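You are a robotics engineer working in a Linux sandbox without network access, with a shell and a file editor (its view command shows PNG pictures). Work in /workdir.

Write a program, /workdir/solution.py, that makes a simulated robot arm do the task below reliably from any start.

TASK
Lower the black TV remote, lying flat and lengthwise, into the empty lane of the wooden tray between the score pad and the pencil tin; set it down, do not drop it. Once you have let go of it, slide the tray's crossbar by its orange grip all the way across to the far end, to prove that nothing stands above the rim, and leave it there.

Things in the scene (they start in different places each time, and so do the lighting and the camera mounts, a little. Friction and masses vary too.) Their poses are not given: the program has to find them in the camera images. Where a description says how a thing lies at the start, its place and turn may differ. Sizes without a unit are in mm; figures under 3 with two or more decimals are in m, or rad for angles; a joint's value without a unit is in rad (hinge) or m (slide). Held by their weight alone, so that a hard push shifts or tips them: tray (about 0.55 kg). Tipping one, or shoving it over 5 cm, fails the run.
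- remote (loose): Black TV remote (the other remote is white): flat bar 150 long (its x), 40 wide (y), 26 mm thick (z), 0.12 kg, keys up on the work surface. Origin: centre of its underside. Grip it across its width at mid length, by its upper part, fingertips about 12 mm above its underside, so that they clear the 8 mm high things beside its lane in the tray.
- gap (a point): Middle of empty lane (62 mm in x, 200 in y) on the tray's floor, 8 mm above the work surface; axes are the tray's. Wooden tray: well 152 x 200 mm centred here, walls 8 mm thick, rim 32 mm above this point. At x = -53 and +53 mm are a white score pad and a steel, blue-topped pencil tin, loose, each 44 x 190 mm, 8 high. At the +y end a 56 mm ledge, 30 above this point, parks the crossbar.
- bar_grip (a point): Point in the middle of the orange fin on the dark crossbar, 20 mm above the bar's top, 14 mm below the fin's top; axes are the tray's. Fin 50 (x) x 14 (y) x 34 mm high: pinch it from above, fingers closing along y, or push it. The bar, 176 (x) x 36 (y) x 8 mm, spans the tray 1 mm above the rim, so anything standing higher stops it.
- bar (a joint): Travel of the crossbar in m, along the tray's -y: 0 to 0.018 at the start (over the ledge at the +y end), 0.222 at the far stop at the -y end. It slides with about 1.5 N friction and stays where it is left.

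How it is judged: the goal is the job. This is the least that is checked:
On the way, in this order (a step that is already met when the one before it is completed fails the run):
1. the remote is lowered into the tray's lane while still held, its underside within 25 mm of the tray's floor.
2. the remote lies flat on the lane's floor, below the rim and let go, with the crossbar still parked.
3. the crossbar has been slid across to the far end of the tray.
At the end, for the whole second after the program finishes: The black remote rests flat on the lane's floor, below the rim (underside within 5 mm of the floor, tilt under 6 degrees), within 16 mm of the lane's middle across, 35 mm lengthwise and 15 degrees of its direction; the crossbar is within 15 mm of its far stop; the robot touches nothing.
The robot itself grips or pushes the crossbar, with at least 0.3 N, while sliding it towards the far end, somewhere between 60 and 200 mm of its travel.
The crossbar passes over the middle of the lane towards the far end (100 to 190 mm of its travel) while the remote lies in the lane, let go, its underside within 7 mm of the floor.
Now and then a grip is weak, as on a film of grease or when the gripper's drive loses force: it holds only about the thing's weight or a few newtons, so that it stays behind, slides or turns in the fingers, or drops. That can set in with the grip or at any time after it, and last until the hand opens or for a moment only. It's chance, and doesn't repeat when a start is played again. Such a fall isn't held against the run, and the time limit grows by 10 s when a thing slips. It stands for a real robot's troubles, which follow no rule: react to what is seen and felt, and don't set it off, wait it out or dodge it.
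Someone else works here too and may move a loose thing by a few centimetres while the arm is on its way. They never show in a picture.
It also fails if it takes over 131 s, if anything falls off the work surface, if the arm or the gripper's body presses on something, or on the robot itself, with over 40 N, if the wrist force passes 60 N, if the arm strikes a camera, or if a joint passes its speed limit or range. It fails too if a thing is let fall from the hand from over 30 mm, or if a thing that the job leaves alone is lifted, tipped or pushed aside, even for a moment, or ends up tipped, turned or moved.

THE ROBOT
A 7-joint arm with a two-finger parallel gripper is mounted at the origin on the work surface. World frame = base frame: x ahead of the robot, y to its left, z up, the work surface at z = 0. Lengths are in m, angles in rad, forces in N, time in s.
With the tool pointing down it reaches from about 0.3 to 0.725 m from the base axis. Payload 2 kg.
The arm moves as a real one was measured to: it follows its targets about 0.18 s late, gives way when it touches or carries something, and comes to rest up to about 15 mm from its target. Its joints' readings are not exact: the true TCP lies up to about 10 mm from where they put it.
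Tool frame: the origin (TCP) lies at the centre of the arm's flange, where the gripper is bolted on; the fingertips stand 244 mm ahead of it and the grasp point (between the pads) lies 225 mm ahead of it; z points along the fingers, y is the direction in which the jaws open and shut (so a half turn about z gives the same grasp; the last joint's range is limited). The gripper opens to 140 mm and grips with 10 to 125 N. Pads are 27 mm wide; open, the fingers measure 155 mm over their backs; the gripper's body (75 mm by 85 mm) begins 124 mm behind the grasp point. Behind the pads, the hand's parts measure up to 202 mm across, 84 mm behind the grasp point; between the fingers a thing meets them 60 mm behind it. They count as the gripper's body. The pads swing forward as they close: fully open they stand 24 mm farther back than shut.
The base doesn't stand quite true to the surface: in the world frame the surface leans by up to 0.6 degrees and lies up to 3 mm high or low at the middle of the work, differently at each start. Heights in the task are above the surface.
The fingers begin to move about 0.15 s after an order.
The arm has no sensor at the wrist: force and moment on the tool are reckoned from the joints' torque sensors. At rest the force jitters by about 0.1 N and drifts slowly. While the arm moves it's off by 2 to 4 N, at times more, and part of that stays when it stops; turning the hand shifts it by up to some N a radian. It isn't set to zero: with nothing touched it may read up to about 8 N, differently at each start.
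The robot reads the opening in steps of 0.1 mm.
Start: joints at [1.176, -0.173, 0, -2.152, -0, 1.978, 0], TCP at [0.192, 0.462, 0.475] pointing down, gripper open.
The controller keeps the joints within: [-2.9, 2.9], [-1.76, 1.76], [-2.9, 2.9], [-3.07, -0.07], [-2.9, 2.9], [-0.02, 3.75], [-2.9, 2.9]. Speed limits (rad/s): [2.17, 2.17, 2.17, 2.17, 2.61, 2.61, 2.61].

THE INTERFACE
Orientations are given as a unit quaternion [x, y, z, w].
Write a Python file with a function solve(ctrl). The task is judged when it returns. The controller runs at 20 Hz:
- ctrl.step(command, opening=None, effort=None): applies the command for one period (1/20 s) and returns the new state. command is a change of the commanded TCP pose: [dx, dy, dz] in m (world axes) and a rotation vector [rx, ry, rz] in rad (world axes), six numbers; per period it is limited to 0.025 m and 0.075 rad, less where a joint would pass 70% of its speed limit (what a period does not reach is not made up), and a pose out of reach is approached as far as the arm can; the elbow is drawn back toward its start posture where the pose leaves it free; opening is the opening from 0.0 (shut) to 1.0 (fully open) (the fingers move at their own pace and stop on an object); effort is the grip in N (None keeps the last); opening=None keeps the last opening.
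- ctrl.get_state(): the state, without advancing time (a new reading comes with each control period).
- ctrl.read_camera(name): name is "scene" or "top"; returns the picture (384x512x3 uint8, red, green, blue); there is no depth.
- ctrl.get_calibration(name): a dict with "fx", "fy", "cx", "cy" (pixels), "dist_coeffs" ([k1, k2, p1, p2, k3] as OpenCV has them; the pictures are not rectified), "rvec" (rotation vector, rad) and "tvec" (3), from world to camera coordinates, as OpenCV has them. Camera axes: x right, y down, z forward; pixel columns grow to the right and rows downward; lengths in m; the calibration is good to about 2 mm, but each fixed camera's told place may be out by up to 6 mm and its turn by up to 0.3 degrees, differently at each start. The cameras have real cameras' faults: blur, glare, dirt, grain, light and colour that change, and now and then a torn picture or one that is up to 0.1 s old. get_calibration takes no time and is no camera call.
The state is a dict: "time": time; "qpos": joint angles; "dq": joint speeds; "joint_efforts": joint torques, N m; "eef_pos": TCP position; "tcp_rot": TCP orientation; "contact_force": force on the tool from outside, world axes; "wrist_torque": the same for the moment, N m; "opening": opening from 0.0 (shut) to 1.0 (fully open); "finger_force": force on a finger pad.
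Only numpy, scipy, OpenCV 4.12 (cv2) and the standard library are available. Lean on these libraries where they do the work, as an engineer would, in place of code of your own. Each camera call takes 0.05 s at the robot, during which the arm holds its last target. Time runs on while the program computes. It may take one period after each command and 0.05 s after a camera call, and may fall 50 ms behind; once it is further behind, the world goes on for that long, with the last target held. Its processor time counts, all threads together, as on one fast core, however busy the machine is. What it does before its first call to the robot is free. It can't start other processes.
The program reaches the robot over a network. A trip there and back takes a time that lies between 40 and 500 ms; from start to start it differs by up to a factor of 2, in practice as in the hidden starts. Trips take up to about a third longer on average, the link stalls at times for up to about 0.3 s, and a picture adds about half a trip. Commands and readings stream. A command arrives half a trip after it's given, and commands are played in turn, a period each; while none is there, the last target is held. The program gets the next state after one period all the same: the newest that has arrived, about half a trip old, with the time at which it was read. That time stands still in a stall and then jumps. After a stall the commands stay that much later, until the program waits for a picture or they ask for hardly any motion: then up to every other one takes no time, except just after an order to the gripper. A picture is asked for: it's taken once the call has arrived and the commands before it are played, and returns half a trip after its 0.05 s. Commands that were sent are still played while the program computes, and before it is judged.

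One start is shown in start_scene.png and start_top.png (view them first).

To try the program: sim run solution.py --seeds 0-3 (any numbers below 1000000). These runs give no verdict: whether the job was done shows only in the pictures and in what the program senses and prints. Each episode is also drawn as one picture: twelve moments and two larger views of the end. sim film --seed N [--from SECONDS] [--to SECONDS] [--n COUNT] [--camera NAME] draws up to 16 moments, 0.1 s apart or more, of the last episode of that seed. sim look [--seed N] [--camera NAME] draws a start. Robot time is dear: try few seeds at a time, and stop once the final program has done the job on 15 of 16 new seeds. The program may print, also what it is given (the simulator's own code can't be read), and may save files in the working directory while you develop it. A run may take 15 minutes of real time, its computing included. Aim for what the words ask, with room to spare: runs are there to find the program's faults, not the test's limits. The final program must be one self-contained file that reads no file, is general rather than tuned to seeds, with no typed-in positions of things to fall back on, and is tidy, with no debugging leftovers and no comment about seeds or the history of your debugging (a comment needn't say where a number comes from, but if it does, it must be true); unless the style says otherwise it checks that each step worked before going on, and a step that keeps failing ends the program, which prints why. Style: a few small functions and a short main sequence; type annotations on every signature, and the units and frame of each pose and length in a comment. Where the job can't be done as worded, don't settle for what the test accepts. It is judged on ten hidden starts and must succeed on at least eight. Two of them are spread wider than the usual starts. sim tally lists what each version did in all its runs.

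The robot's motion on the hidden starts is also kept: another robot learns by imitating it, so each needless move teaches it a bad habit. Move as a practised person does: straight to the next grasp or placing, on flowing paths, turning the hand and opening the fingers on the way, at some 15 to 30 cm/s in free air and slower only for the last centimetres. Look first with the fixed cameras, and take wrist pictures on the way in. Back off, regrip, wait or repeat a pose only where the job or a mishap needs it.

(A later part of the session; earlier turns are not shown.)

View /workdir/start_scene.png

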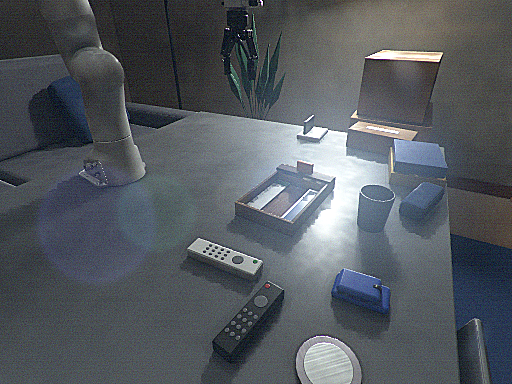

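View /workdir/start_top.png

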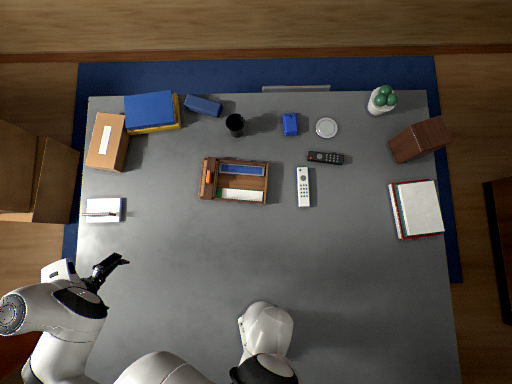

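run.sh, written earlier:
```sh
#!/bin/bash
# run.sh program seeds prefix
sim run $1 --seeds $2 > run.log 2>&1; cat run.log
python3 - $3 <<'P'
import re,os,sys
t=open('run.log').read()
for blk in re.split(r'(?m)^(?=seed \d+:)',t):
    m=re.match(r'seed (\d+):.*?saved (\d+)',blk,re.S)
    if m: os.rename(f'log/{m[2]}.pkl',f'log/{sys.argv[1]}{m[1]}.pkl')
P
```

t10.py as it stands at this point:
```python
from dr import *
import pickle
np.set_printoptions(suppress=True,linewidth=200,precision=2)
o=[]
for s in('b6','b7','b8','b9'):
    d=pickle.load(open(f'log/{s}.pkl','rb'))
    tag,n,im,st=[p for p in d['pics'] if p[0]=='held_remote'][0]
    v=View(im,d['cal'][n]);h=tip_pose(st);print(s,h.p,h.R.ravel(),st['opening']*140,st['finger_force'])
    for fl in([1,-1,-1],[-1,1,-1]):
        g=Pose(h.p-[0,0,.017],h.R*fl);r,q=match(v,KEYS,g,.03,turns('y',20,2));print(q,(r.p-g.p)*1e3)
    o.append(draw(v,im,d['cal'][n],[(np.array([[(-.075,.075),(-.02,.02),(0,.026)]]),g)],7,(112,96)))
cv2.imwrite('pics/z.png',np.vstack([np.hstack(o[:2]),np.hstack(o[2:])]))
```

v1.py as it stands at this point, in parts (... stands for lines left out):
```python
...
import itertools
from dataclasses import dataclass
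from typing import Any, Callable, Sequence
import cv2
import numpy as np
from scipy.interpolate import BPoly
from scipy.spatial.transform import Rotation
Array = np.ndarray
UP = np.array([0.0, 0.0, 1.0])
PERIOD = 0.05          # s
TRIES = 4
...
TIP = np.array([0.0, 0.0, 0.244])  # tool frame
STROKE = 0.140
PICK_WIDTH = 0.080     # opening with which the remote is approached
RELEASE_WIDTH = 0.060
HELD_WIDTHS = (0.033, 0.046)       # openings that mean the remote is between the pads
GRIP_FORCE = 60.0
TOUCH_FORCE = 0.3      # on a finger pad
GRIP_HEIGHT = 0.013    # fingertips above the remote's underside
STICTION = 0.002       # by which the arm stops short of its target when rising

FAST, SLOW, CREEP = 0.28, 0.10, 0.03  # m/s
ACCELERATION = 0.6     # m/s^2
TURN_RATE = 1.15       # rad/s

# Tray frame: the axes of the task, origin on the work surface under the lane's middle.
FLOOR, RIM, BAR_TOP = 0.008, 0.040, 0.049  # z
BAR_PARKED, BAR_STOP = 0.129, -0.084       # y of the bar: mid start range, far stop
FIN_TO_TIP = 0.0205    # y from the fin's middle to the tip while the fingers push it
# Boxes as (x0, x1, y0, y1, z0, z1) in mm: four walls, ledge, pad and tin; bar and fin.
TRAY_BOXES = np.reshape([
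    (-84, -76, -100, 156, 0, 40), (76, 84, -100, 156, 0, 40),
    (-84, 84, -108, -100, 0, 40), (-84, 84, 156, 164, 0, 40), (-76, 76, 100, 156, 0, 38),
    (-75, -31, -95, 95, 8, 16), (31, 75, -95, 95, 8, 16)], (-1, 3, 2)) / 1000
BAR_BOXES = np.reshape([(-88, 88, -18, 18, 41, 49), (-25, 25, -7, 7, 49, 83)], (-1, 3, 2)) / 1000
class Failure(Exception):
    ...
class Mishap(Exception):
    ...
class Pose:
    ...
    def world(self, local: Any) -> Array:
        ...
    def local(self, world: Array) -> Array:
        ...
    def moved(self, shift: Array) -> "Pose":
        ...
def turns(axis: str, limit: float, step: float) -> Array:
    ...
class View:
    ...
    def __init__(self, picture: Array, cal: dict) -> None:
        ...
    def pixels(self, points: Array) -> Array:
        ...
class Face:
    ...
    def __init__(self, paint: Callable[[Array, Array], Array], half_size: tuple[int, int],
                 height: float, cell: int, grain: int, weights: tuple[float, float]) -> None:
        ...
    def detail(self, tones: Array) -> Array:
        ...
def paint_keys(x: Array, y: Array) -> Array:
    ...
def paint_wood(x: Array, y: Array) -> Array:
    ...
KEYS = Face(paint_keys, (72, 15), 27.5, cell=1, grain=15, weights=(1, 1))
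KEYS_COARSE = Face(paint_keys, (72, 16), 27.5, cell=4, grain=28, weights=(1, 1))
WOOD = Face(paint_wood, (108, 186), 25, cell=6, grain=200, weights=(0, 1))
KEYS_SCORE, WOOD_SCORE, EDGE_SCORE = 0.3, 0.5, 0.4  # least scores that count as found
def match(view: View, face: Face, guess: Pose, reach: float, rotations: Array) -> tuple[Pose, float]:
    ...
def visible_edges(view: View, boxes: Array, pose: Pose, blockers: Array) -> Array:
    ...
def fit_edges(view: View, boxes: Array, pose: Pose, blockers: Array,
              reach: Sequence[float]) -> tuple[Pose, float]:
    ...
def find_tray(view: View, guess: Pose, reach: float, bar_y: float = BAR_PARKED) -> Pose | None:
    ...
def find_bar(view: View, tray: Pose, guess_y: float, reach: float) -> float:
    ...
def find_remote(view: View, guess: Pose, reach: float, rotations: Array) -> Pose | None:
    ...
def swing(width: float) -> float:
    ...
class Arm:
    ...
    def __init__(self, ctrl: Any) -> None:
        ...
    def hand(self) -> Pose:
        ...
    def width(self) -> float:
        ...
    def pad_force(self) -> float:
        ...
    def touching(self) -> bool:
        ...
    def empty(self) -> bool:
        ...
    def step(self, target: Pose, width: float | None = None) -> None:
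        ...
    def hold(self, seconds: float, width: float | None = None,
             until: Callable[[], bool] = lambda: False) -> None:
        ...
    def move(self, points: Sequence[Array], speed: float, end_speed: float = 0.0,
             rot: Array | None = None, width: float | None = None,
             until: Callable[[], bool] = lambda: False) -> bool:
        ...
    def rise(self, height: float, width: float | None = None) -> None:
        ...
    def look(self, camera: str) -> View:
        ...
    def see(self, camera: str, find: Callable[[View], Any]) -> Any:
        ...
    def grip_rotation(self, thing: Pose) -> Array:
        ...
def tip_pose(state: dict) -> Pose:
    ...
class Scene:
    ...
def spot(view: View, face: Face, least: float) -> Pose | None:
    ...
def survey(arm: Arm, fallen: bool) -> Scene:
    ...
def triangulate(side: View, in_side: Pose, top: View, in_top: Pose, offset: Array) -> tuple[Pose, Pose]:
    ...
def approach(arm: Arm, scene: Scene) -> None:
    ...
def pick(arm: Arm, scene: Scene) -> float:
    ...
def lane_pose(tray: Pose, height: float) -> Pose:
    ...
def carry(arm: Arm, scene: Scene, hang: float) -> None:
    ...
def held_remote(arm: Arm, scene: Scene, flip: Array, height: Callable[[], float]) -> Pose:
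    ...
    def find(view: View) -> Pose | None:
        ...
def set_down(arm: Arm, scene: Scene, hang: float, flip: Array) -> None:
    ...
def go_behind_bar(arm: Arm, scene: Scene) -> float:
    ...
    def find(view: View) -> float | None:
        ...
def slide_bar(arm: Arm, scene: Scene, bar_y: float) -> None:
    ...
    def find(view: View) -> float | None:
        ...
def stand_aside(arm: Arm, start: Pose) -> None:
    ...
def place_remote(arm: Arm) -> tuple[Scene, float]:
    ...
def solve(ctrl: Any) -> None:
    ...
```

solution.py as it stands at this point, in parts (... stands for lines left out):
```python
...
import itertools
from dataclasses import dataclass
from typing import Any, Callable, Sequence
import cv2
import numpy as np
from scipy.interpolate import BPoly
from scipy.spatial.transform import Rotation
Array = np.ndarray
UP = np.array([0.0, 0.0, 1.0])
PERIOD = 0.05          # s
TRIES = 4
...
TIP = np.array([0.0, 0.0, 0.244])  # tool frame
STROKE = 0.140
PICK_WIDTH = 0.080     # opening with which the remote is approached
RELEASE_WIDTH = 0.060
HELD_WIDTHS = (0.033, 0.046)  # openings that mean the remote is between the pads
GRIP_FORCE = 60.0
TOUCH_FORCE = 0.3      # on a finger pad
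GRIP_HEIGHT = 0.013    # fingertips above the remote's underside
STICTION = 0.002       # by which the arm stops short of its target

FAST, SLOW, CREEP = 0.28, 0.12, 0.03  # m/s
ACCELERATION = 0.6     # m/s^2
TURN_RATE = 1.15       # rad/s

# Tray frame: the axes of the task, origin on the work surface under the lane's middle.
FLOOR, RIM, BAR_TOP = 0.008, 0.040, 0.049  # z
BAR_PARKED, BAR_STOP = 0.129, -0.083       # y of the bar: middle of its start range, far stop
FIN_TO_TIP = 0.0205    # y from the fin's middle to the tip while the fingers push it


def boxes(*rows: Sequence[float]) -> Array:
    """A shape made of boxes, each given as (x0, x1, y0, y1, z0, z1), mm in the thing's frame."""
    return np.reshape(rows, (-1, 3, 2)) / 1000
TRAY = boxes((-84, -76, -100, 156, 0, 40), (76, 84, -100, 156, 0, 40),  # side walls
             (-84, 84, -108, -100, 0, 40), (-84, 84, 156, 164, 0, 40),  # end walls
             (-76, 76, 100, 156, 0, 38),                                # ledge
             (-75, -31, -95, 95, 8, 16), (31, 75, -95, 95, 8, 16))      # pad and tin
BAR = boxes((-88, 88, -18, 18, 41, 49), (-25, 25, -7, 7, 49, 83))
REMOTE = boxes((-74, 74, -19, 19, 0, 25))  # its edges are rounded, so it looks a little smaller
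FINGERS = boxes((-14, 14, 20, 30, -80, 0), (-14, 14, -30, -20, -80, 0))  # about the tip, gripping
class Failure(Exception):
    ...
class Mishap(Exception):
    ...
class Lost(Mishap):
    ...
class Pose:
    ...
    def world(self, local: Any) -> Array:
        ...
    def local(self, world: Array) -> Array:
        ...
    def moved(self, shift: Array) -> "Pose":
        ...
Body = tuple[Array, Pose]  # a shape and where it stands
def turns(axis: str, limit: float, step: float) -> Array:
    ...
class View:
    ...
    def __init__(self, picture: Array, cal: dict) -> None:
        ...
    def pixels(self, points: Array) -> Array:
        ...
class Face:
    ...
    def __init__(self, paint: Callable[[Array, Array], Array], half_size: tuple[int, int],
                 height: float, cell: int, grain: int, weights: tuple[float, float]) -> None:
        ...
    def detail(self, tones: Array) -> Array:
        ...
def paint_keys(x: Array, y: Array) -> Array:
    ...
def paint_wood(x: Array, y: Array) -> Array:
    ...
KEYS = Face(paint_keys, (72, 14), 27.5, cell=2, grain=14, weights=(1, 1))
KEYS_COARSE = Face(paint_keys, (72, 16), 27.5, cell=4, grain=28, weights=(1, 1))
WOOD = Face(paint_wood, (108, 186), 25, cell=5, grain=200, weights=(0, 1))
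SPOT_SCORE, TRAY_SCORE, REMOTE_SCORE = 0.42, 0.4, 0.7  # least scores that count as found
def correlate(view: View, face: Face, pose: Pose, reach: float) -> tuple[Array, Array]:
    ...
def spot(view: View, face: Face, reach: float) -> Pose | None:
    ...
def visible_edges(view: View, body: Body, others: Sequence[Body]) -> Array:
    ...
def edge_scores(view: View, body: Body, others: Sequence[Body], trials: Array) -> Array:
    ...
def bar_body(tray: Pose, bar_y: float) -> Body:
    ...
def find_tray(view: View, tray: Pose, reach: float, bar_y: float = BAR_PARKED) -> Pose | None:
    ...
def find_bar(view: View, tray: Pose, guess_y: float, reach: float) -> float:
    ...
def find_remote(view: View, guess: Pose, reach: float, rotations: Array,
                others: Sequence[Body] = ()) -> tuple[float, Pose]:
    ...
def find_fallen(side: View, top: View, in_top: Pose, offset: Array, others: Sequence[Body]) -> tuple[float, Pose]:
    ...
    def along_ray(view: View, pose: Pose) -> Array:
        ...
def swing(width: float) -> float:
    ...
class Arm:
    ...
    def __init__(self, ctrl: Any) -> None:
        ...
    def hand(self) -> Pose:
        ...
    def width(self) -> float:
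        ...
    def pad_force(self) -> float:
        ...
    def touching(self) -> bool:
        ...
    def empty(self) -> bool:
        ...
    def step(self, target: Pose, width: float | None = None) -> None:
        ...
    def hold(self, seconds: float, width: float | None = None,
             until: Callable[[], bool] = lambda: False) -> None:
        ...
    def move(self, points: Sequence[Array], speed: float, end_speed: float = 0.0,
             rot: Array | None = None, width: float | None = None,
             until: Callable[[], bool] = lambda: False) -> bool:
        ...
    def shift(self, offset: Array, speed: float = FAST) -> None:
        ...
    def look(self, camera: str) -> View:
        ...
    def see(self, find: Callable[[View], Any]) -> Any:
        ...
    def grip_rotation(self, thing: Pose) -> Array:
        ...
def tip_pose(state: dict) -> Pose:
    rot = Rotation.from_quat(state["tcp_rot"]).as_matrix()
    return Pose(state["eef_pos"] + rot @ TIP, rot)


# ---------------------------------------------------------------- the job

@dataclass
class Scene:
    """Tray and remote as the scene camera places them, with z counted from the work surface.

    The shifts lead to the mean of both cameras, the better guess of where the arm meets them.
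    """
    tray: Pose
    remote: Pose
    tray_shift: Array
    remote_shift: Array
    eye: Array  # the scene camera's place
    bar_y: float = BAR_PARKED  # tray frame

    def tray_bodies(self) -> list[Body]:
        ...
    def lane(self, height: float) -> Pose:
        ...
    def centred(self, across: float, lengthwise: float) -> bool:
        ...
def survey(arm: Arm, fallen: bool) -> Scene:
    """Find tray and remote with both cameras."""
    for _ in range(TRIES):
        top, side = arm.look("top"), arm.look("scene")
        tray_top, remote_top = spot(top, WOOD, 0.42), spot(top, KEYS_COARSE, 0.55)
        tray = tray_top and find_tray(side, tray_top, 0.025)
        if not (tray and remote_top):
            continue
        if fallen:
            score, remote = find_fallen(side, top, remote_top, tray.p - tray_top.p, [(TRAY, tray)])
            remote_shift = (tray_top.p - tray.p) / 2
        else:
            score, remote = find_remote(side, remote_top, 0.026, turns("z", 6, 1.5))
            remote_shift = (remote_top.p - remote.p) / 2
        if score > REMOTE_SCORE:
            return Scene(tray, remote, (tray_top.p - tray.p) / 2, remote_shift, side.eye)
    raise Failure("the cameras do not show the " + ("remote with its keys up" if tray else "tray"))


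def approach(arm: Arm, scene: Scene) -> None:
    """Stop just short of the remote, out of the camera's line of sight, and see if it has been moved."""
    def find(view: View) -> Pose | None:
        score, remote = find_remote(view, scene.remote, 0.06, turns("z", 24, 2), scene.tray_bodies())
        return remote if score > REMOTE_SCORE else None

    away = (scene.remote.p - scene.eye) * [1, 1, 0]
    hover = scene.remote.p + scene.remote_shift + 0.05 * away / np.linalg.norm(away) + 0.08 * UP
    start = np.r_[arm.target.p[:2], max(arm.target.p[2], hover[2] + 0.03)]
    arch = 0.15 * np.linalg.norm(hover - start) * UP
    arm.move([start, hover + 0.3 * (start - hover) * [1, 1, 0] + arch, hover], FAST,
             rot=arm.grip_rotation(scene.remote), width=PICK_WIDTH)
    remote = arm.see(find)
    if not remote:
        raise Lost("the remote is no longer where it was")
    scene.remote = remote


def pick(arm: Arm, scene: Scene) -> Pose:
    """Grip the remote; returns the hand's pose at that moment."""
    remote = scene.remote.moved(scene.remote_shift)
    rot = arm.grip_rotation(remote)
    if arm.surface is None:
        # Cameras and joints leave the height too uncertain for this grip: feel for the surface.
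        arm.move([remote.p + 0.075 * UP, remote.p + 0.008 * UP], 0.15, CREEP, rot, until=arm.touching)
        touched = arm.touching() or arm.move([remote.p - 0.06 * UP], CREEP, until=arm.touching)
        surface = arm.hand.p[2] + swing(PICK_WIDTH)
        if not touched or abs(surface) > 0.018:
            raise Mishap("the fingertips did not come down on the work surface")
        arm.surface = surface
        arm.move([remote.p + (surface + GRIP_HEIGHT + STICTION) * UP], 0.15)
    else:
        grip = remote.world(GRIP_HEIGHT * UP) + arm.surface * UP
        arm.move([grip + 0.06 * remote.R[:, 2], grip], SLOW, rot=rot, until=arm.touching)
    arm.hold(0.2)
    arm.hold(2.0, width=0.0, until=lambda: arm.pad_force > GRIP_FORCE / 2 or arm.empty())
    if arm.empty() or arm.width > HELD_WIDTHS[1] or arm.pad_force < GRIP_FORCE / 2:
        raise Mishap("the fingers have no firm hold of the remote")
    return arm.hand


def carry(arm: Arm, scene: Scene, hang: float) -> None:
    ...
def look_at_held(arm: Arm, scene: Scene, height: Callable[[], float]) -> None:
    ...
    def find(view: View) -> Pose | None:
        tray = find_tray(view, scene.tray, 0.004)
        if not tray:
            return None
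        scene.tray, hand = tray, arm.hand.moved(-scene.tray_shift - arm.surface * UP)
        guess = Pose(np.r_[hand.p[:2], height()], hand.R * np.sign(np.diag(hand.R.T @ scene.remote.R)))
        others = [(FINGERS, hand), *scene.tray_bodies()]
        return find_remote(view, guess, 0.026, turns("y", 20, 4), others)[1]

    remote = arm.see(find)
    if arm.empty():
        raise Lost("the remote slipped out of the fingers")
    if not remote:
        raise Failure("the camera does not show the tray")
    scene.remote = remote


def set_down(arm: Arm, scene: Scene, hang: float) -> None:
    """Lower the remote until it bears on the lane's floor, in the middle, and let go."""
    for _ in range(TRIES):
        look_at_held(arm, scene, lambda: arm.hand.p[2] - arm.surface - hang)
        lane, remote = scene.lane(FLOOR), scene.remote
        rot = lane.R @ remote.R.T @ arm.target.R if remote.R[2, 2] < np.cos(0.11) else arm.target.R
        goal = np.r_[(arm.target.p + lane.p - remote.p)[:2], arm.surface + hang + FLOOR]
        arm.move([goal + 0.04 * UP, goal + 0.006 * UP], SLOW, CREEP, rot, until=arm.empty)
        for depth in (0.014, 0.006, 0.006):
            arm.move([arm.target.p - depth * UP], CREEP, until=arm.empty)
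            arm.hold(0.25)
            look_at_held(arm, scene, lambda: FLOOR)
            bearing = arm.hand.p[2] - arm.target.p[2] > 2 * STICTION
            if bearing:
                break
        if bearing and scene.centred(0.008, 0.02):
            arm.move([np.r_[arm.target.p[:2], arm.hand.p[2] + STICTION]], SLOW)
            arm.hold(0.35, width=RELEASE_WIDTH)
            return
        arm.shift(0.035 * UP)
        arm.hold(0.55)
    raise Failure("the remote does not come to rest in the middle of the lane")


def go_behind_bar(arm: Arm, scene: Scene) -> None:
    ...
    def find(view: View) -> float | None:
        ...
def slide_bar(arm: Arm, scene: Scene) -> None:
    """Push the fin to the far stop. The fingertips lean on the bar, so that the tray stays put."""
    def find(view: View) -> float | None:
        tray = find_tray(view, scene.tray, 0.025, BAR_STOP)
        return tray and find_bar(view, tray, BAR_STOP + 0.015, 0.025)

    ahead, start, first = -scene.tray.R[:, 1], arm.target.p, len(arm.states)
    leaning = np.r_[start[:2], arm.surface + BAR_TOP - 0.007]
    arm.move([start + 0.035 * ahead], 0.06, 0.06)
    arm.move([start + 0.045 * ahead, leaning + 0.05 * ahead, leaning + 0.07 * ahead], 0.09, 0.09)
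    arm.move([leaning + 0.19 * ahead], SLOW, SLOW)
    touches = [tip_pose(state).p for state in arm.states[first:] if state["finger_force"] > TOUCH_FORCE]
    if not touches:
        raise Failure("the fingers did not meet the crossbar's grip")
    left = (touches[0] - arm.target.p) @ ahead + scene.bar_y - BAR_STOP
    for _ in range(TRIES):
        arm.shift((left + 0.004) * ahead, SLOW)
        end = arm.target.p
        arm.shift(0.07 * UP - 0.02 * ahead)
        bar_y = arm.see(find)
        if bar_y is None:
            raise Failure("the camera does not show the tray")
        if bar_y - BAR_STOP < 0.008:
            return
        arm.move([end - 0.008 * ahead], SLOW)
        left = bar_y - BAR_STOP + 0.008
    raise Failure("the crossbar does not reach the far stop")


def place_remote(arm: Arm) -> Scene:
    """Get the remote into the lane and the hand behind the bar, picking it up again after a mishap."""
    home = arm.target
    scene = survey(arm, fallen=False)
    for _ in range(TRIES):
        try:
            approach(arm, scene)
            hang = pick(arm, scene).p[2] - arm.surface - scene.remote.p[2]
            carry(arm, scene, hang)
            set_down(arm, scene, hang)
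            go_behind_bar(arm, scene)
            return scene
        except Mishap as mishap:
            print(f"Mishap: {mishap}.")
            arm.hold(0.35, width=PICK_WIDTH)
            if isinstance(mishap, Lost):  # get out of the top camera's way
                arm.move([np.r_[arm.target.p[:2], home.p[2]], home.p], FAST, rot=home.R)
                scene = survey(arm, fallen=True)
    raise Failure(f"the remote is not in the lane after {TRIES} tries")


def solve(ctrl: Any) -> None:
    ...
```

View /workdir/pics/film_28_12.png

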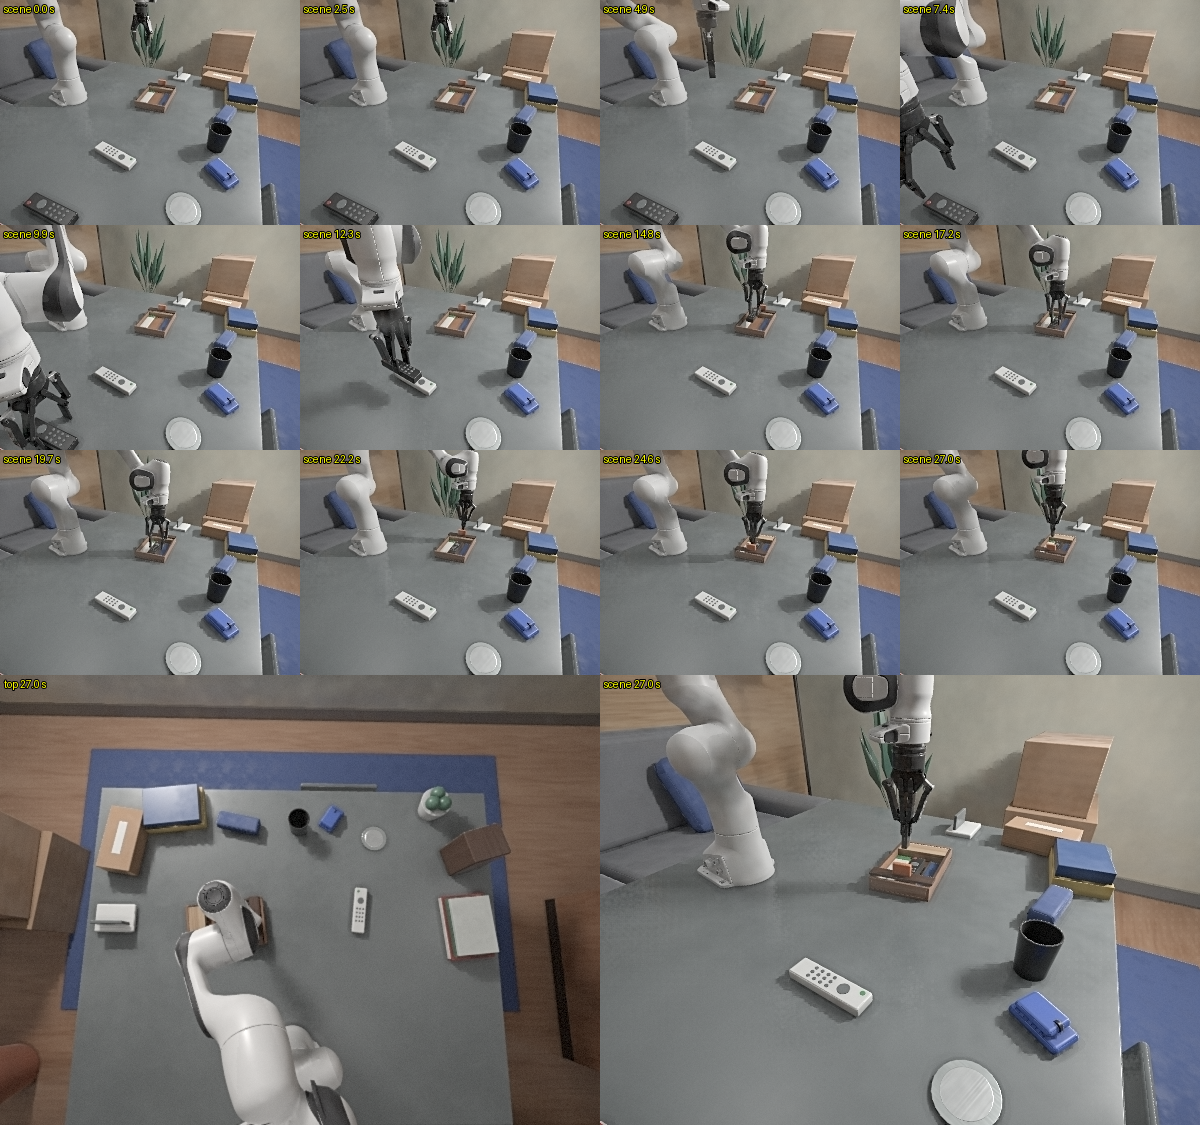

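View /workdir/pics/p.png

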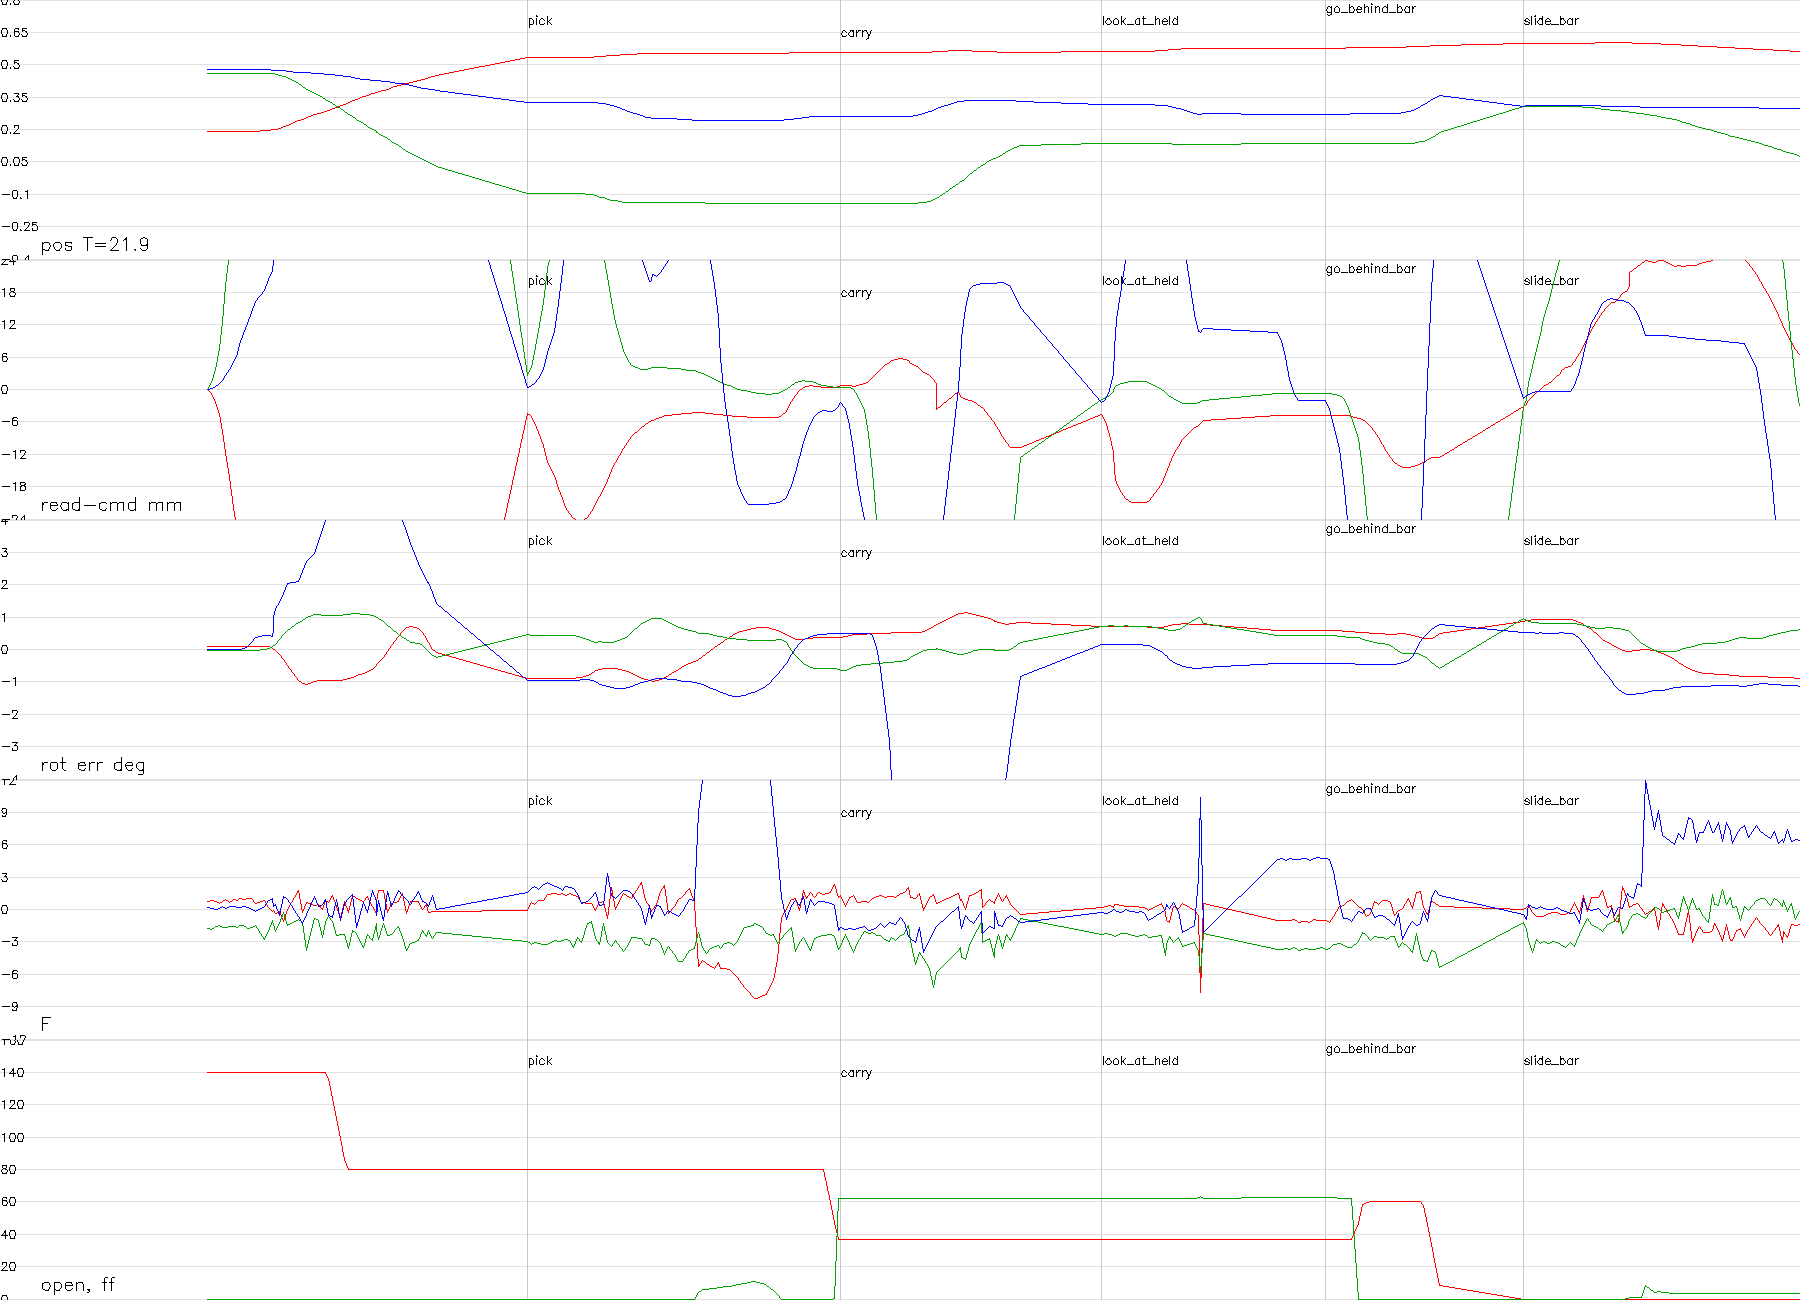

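```bash
cd /workdir; python3 - <<'E'
from solution import *
import pickle
for s,t,r in(('a2',5.2,(.57,-.24)),('a3',4.9,(.514,-.385)),('b8',5.3,(.521,-.209)),('c8',5.3,(.521,-.209)),('b9',5.8,(.663,-.134))):
    d=pickle.load(open(f'log/{s}.pkl','rb'));L=d['log']
    st=[l[3] for l in L]+[p[3] for p in d['pics']];st.sort(key=lambda s:s['time'])
    T=[x['time'] for x in st];P=np.array([tip_pose(x).p+[0,0,.019] for x in st])
    p=np.array([np.interp(t,T,P[:,k]) for k in range(3)])-[*r,0]
    print(s,p.round(3),np.linalg.norm(p).round(3),[x for x in T if t-.3<x<t+1][-4:], 'last logged before',max(x for x in T if x<=t))
E
python3 - <<'E'
t=open('/workdir/solution.py').read()
def rep(a,b):
    global t
    assert t.count(a)==1,a
    t=t.replace(a,b)
rep("FAST, SLOW, CREEP = 0.28, 0.12, 0.03","FAST, SLOW, CREEP = 0.28, 0.12, 0.024")
rep("BAR_STOP = 0.129, -0.083","BAR_STOP = 0.129, -0.084")
rep("""    eye: Array  # the scene camera's place
""","""    eye: Array  # the scene camera's place
    in_view: bool  # whether that camera saw the remote; if not, the top camera alone has placed it
""")
rep("""        if score > REMOTE_SCORE:
            return Scene(tray, remote, (tray_top.p - tray.p) / 2, remote_shift, side.eye)
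""","""        tray_shift = (tray_top.p - tray.p) / 2
        if score > REMOTE_SCORE:
            return Scene(tray, remote, tray_shift, remote_shift, side.eye, True)
        return Scene(tray, remote_top.moved(-2 * tray_shift), tray_shift, tray_shift, side.eye, False)
""")
rep("""    remote = arm.see(find)
    if not remote:
        raise Lost("the remote is no longer where it was")
    scene.remote = remote
""","""    if scene.in_view:
        arm.hold(0.15)
        remote = arm.see(find)
        if not remote:
            raise Lost("the remote is no longer where it was")
        scene.remote = remote
""")
rep("0.05 * away / np.linalg.norm(away) + 0.08 * UP","0.04 * away / np.linalg.norm(away) + 0.068 * UP")
rep("remote.p + 0.075 * UP, remote.p + 0.008 * UP","remote.p + 0.065 * UP, remote.p + 0.008 * UP")
rep("abs(surface) > 0.018","abs(surface) > 0.019")
rep("if isinstance(mishap, Lost):  # get","if isinstance(mishap, Lost) or not scene.in_view:  # get")
rep('guess, 0.026, turns("y", 20, 4)','guess, 0.03, turns("y", 20, 4)')
rep("goal + 0.006 * UP], SLOW","goal + 0.008 * UP], SLOW")
rep("(0.014, 0.006, 0.006)","(0.017, 0.006, 0.006)")
rep("            arm.hold(0.25)\n","            arm.hold(0.15)\n")
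rep("arm.shift((left + 0.004) * ahead, SLOW)","arm.shift((left + 0.01) * ahead, SLOW)  # the arm's give takes up the extra")
open('/workdir/solution.py','w').write(t)
E
cat solution.py rec_tail.py > dev.py; ./run.sh dev.py 13-16 d
```

```text
a2 [-0.061  0.095  0.17 ] 0.204 [5.975, 6.025, 6.1083, 6.1583] last logged before 5.1667
a3 [-0.091  0.225  0.199] 0.314 [5.75, 5.8, 5.85, 5.8917] last logged before 4.875
b8 [-0.08   0.13   0.136] 0.204 [6.1333, 6.1833, 6.2417, 6.2917] last logged before 5.2417
c8 [-0.078  0.128  0.139] 0.204 [5.2333, 5.9917, 6.2, 6.2583] last logged before 5.2333
b9 [-0.084  0.116  0.135] 0.197 [6.6167, 6.6667, 6.7167, 6.7583] last logged before 5.7083
seed 13: ran (25.77 s, 1.42 s of it while the program computed)
  peaks (forces smoothed over 0.04 s; joint_speed as a share of its limit): {'wrist_N': 23.8, 'joint_speed': 0.29}; upsets: ['remote was moved 32 mm at 5.3 s']
  printed:
    1.5 survey [638.2 139.7   0.   -9.8   0. ] [ 455.7 -180.7    0.    75.     0. ] [3.1 2.2 0. ] [2.2 0.4 0. ]
    6.5 approach [ 437.8 -209.     0.    75.     0. ] score 1.41
    10.6 pick surface 3.7 hang 10.6 w 36.7 hand-remote [ 2.9 -2.6 14.3]
    14.2 held [-10.1  -0.6  52.9] [80.7  0.9] score 1.25 hand-target [-3.3  2.1 -2.1] tipz 63.5 rem-hand [-6.2 -1. ] tray [638.6 139.7  -9.8]
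    16.5 held [-4.6 -1.2  8.1] [80.4  0.1] score 1.22 hand-target [-6.9 -0.6 10. ] tipz 19.6 rem-hand [-7.9  1.3] tray [638.2 139.7  -9.7]
    19.5 behind bar 131.5 remote [-1.9 -4.1  8. ] [82.2  0. ] score 1.39 tray [638.2 139.7  -9.8]
    24.1 bar at -83.0 tray [638.  135.8  -9.7]
    Done: the remote lies in the lane and the crossbar is at the far end.
    saved 3826192
seed 14: ran (59.01 s, 12.67 s of it while the program computed)
  peaks (forces smoothed over 0.04 s; joint_speed as a share of its limit): {'wrist_N': 15.91, 'joint_speed': 0.56}
  printed:
    1.4 survey [669.5  68.7   0.   14.8   0. ] [ 598.6 -328.6    0.  -171.     0. ] [-1.  1.  0.] [1.  0.2 0. ]
    7.1 approach [ 598.6 -328.6    0.  -171.     0. ] score 1.19
    Mishap: the fingertips did not come down on the work surface.
    Mishap: the remote is no longer where it was.
    23.5 survey [669.9  68.9   0.   14.7   0. ] [385.7 670.2   0.   57.    0. ] [-1.3  0.9  0. ] [-1.3  0.9  0. ]
    26.4 approach [385.7 670.2   0.   57.    0. ] score 0.51
    Mishap: the fingertips did not come down on the work surface.
    40.0 survey [669.9  68.9   0.   14.7   0. ] [385.7 670.2   0.   57.    0. ] [-1.3  0.9  0. ] [-1.3  0.9  0. ]
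    42.9 approach [385.7 670.2   0.   57.    0. ] score 0.53
    Mishap: the fingertips did not come down on the work surface.
    Stopped: the cameras do not show the remote with its keys up.
    saved 29394168
seed 15: ran (27.12 s, 1.26 s of it while the program computed)
  peaks (forces smoothed over 0.04 s; joint_speed as a share of its limit): {'wrist_N': 20.13, 'joint_speed': 0.4}
  printed:
    1.5 survey [542.9 236.    0.  -18.5   0. ] [ 459.  -316.     0.    76.5    0. ] [-0.9  5.3  0. ] [-2.   4.6  0. ]
    6.9 approach [ 459.  -316.     0.    76.5    0. ] score 1.37
    11.4 pick surface -0.8 hang 11.8 w 36.7 hand-remote [ 2.5 -3.  11. ]
    15.6 held [ -8.3 -11.8  53.1] [72.   0.4] score 1.14 hand-target [-4.3 -0.9 -1.8] tipz 65.0 rem-hand [-6.9 -8.3] tray [543.2 235.4 -18.3]
    18.0 held [-4.   5.1  8. ] [72.2  0.1] score 1.02 hand-target [-2.9 -2.2 13.4] tipz 24.3 rem-hand [-10.7  -0.8] tray [542.9 235.5 -19. ]
    21.0 behind bar 124.0 remote [2. 4. 8.] [71.1  0. ] score 1.37 tray [542.1 236.3 -18.9]
    25.5 bar at -84.0 tray [542.2 235.2 -18.7]
    Done: the remote lies in the lane and the crossbar is at the far end.
    saved 4296871
seed 16: ran (23.22 s, 1.42 s of it while the program computed)
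  peaks (forces smoothed over 0.04 s; joint_speed as a share of its limit): {'wrist_N': 15.2, 'joint_speed': 0.4}; upsets: ['remote was moved 20 mm at 5.1 s']
  printed:
    1.0 survey [563.9 -56.3   0.    5.1   0. ] [ 465.7 -324.8    0.    52.5    0. ] [-2.8 -2.9  0. ] [-2.3 -4.6  0. ]
    6.2 approach [ 484.8 -329.4    0.    52.5    0. ] score 1.18
    9.6 pick surface 8.9 hang 12.3 w 36.6 hand-remote [ 3.5 -2.1 21.2]
    12.6 held [-3.1  6.4 55.3] [93.5  0.8] score 1.14 hand-target [-0.1  4.3  0.2] tipz 67.5 rem-hand [-4.1  1.8] tray [563.4 -56.4   5.2]
    14.7 held [ 1.7 -4.3  8. ] [93.5  0.6] score 1.09 hand-target [1.8 4.2 6.6] tipz 17.9 rem-hand [-3.9 -2.2] tray [563.4 -56.4   4.9]
    17.5 behind bar 124.0 remote [ 1.9 -4.1  8. ] [93.  0.] score 1.25 tray [563.9 -56.3   5. ]
    21.6 bar at -81.0 tray [562.5 -63.3   4.8]
    Done: the remote lies in the lane and the crossbar is at the far end.
    saved 6814625
seed 13 drawn, picture: /workdir/pics/film_32_13.png
seed 14 drawn, picture: /workdir/pics/film_32_14.png
seed 15 drawn, picture: /workdir/pics/film_32_15.png
seed 16 drawn, picture: /workdir/pics/film_32_16.png
4 run
```

View /workdir/pics/film_32_14.png

```bash
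cd /workdir; sim film --seed 14 --from 6 --to 14 --n 16 --camera scene; python3 - <<'E'
from solution import *
import pickle
np.set_printoptions(suppress=True,linewidth=200,precision=1)
d=pickle.load(open('log/d14.pkl','rb'))
for l in d['log']:
    if 7<l[3]['time']<11.5: print(l[0],'%.2f'%l[3]['time'],(l[1]-TIP)*1e3,tip_pose(l[3]).p*1e3,l[3]['contact_force'],'%.2f'%l[3]['finger_force'],'%.1f'%(l[3]['opening']*140))
E
```

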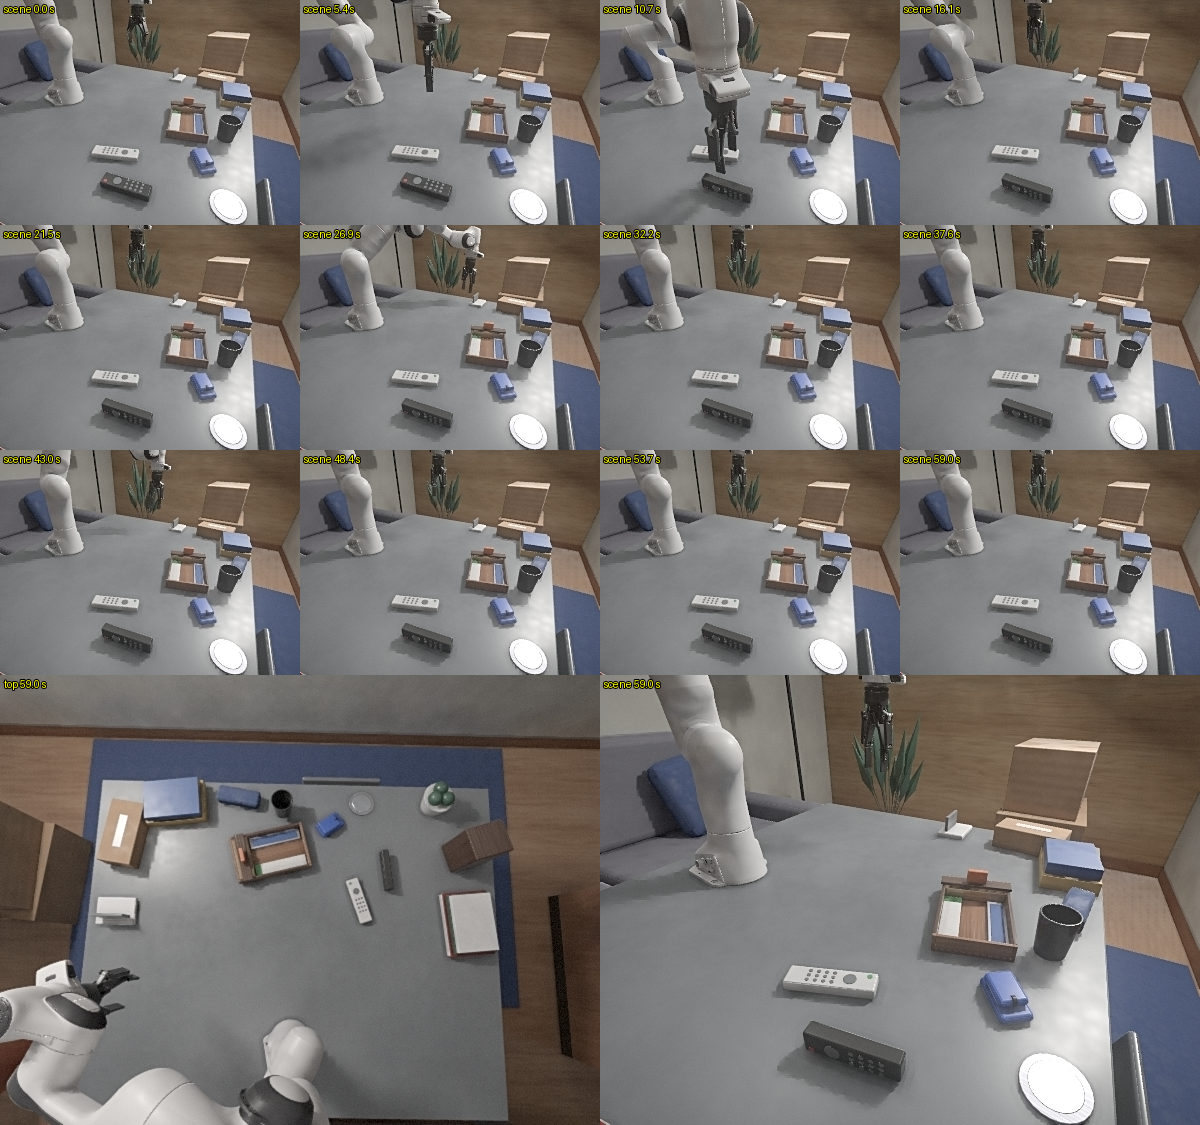

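```text
picture: /workdir/pics/part_1_14.png
pick 7.30 [ 575.2 -296.8   68. ] [ 573.2 -296.    67.9] [ 1.5  0.7 -0.6] 0.00 80.0
pick 7.30 [ 576.1 -298.    67.9] [ 573.2 -296.    67.9] [ 1.5  0.7 -0.6] 0.00 80.0
pick 7.31 [ 577.9 -300.3   67.5] [ 573.2 -296.    67.9] [ 1.5  0.7 -0.8] 0.00 80.0
pick 7.36 [ 580.6 -303.8   66.5] [ 573.1 -296.    67.8] [ 1.5  0.6 -0.9] 0.00 80.0
pick 7.41 [ 584.1 -308.3   64.6] [ 573.2 -295.9   67.8] [ 1.2  0.7 -0.7] 0.00 80.0
pick 7.46 [ 588.  -313.5   60.9] [ 573.2 -295.9   67.8] [ 1.2  0.8 -1. ] 0.00 80.0
pick 7.51 [ 591.4 -317.9   55.9] [ 573.2 -295.9   67.8] [ 1.2  0.8 -1.1] 0.00 80.0
pick 7.68 [ 594.1 -321.4   49.8] [ 573.2 -295.9   67.8] [ 1.   0.6 -1.2] 0.00 80.0
pick 7.73 [ 596.2 -324.    43.1] [ 573.1 -295.9   67.8] [ 0.9  0.7 -1.2] 0.00 80.0
pick 7.78 [ 597.6 -325.9   36. ] [ 573.2 -295.9   67.8] [ 1.1  0.8 -1.2] 0.00 80.0
pick 7.78 [ 598.6 -327.2   28.7] [ 573.2 -295.9   67.8] [ 1.1  0.8 -1.2] 0.00 80.0
pick 7.78 [ 599.2 -327.9   22.1] [ 573.2 -295.9   67.8] [ 1.1  0.8 -1.2] 0.00 80.0
pick 7.82 [ 599.5 -328.3   16.5] [ 573.2 -295.9   67.8] [ 0.9  0.7 -1.3] 0.00 80.0
pick 7.87 [ 599.6 -328.4   12.1] [ 573.2 -295.9   67.8] [ 1.   0.7 -1. ] 0.00 80.0
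pick 7.92 [ 599.6 -328.5    8.9] [ 573.2 -295.9   67.8] [ 1.   0.7 -1.1] 0.00 80.0
pick 7.97 [ 599.6 -328.5    8. ] [ 573.3 -295.8   67.8] [ 1.9  1.  -1.8] 0.00 80.0
pick 8.09 [ 599.6 -328.5    6.8] [ 575.2 -296.4   68.4] [1.3 3.3 0.1] 0.00 80.0
pick 8.14 [ 599.6 -328.5    5.6] [ 576.8 -298.    68.6] [0.3 3.4 0.4] 0.00 80.0
pick 8.19 [ 599.6 -328.5    4.4] [ 579.  -300.7   68.2] [ 2.7  3.8 -0.9] 0.00 80.0
pick 8.24 [ 599.6 -328.5    3.2] [ 581.5 -304.4   67. ] [-0.2  2.  -0.9] 0.00 80.0
pick 8.30 [ 599.6 -328.5    2. ] [ 584.3 -309.2   63.7] [1.6 3.3 1.1] 0.00 80.0
pick 8.35 [ 599.6 -328.5    0.8] [ 586.  -313.1   59.3] [0.8 1.6 1.2] 0.00 80.0
pick 8.40 [ 599.6 -328.5   -0.4] [ 586.9 -316.2   53.3] [2.4 1.2 0.5] 0.00 80.0
pick 8.45 [ 599.6 -328.5   -1.6] [ 587.3 -318.6   46.2] [1.1 1.9 0.4] 0.00 80.0
pick 8.54 [ 599.6 -328.5   -2.8] [ 588.2 -321.6   31.9] [ 1.6  1.6 -0.4] 0.00 80.0
pick 8.59 [ 599.6 -328.5   -4. ] [ 589.4 -323.3   25.2] [-10.7   0.3  34.8] 23.40 80.1
pick 8.64 [ 599.6 -328.5   -5.2] [ 591.2 -327.9   25.4] [-0.5 -0.4  5.1] 2.13 80.0
pick 8.69 [ 599.6 -328.5   -5.2] [ 591.9 -329.4   24.7] [-1.2  0.7  7.3] 4.20 80.0
pick 8.74 [ 599.6 -328.5   -5.2] [ 592.6 -330.7   24.1] [0.4 0.  5.7] 3.26 80.0
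pick 8.80 [ 599.6 -328.5   -5.2] [ 593.5 -331.5   23. ] [ 0.4 -0.1  3.5] 2.35 80.0
pick 8.85 [ 599.6 -328.5   -5.2] [ 594.2 -331.2   21.2] [-0.1  0.6  2.5] 1.31 80.0
pick 8.90 [ 599.6 -328.5   -5.2] [ 594.6 -329.8   18.5] [1.4 0.5 1. ] 0.66 80.0
pick 8.95 [ 599.6 -328.5   -5.2] [ 594.6 -327.9   15.2] [ 2.4  2.1 -0.5] 0.34 80.0
approach 8.95 [ 599.6 -328.5   -5.2] [ 594.6 -327.9   15.2] [ 2.4  2.1 -0.5] 0.34 80.0
approach 8.95 [ 599.6 -328.5   -3.7] [ 594.6 -327.9   15.2] [ 2.4  2.1 -0.5] 0.34 80.0
approach 8.99 [ 599.6 -328.4   -0.7] [ 594.6 -326.3   12.2] [ 1.4  1.1 -0.2] 0.20 80.0
approach 9.04 [ 599.6 -328.4    3.8] [ 594.7 -324.4    8.7] [2.9 0.5 0.2] 0.09 80.0
approach 9.09 [ 599.5 -328.3    9.8] [ 594.8 -322.8    5.5] [ 2.1  1.4 -0.2] 0.00 80.0
approach 9.14 [ 599.3 -328.1   17.3] [ 595.  -322.1    3.1] [ 2.6  1.4 -1.7] 0.00 80.0
approach 9.28 [ 598.9 -327.6   26.3] [ 595.6 -322.1    1.3] [-1.   2.5  5.9] 2.56 80.0
approach 9.33 [ 598.3 -326.8   36.7] [ 595.7 -322.2    1.3] [-3.3  3.6  7.8] 3.54 80.0
approach 9.38 [ 597.1 -325.3   48.4] [ 595.6 -322.2    1.4] [-3.3  3.8  7. ] 3.50 80.0
approach 9.40 [ 595.5 -323.1   58.7] [ 595.6 -322.2    1.4] [-3.2  3.7  7.3] 3.64 80.0
approach 9.40 [ 593.1 -320.    67.4] [ 595.6 -322.2    1.4] [-3.2  3.7  7.3] 3.64 80.0
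approach 9.55 [ 589.6 -315.5   73.5] [ 595.4 -322.3    1.4] [-2.5  4.   7.1] 3.54 80.0
approach 9.60 [ 585.3 -309.9   75.4] [ 595.4 -322.3    1.4] [-2.7  4.   7.5] 3.48 80.0
approach 9.65 [ 581.6 -305.2   74. ] [ 595.3 -322.3    1.5] [-2.8  3.8  7.5] 3.30 80.0
approach 9.66 [ 578.9 -301.6   71.7] [ 595.3 -322.3    1.5] [-2.6  3.5  7.2] 3.14 80.0
approach 9.66 [ 576.8 -299.    69.7] [ 595.3 -322.3    1.5] [-2.6  3.5  7.2] 3.14 80.0
approach 9.68 [ 575.5 -297.2   68.3] [ 595.3 -322.3    1.5] [-2.4  3.5  6.9] 3.03 80.0
approach 9.73 [ 575.2 -296.8   68. ] [ 595.3 -322.4    1.6] [-2.2  3.3  5.8] 2.18 80.0
approach 9.78 [ 575.2 -296.8   68. ] [ 595.4 -322.5    1.7] [-1.   2.2 -0.1] 0.42 80.0
approach 9.83 [ 575.2 -296.8   68. ] [ 595.9 -322.8    2.1] [ 0.6  1.9 -0.9] 0.00 80.0
```

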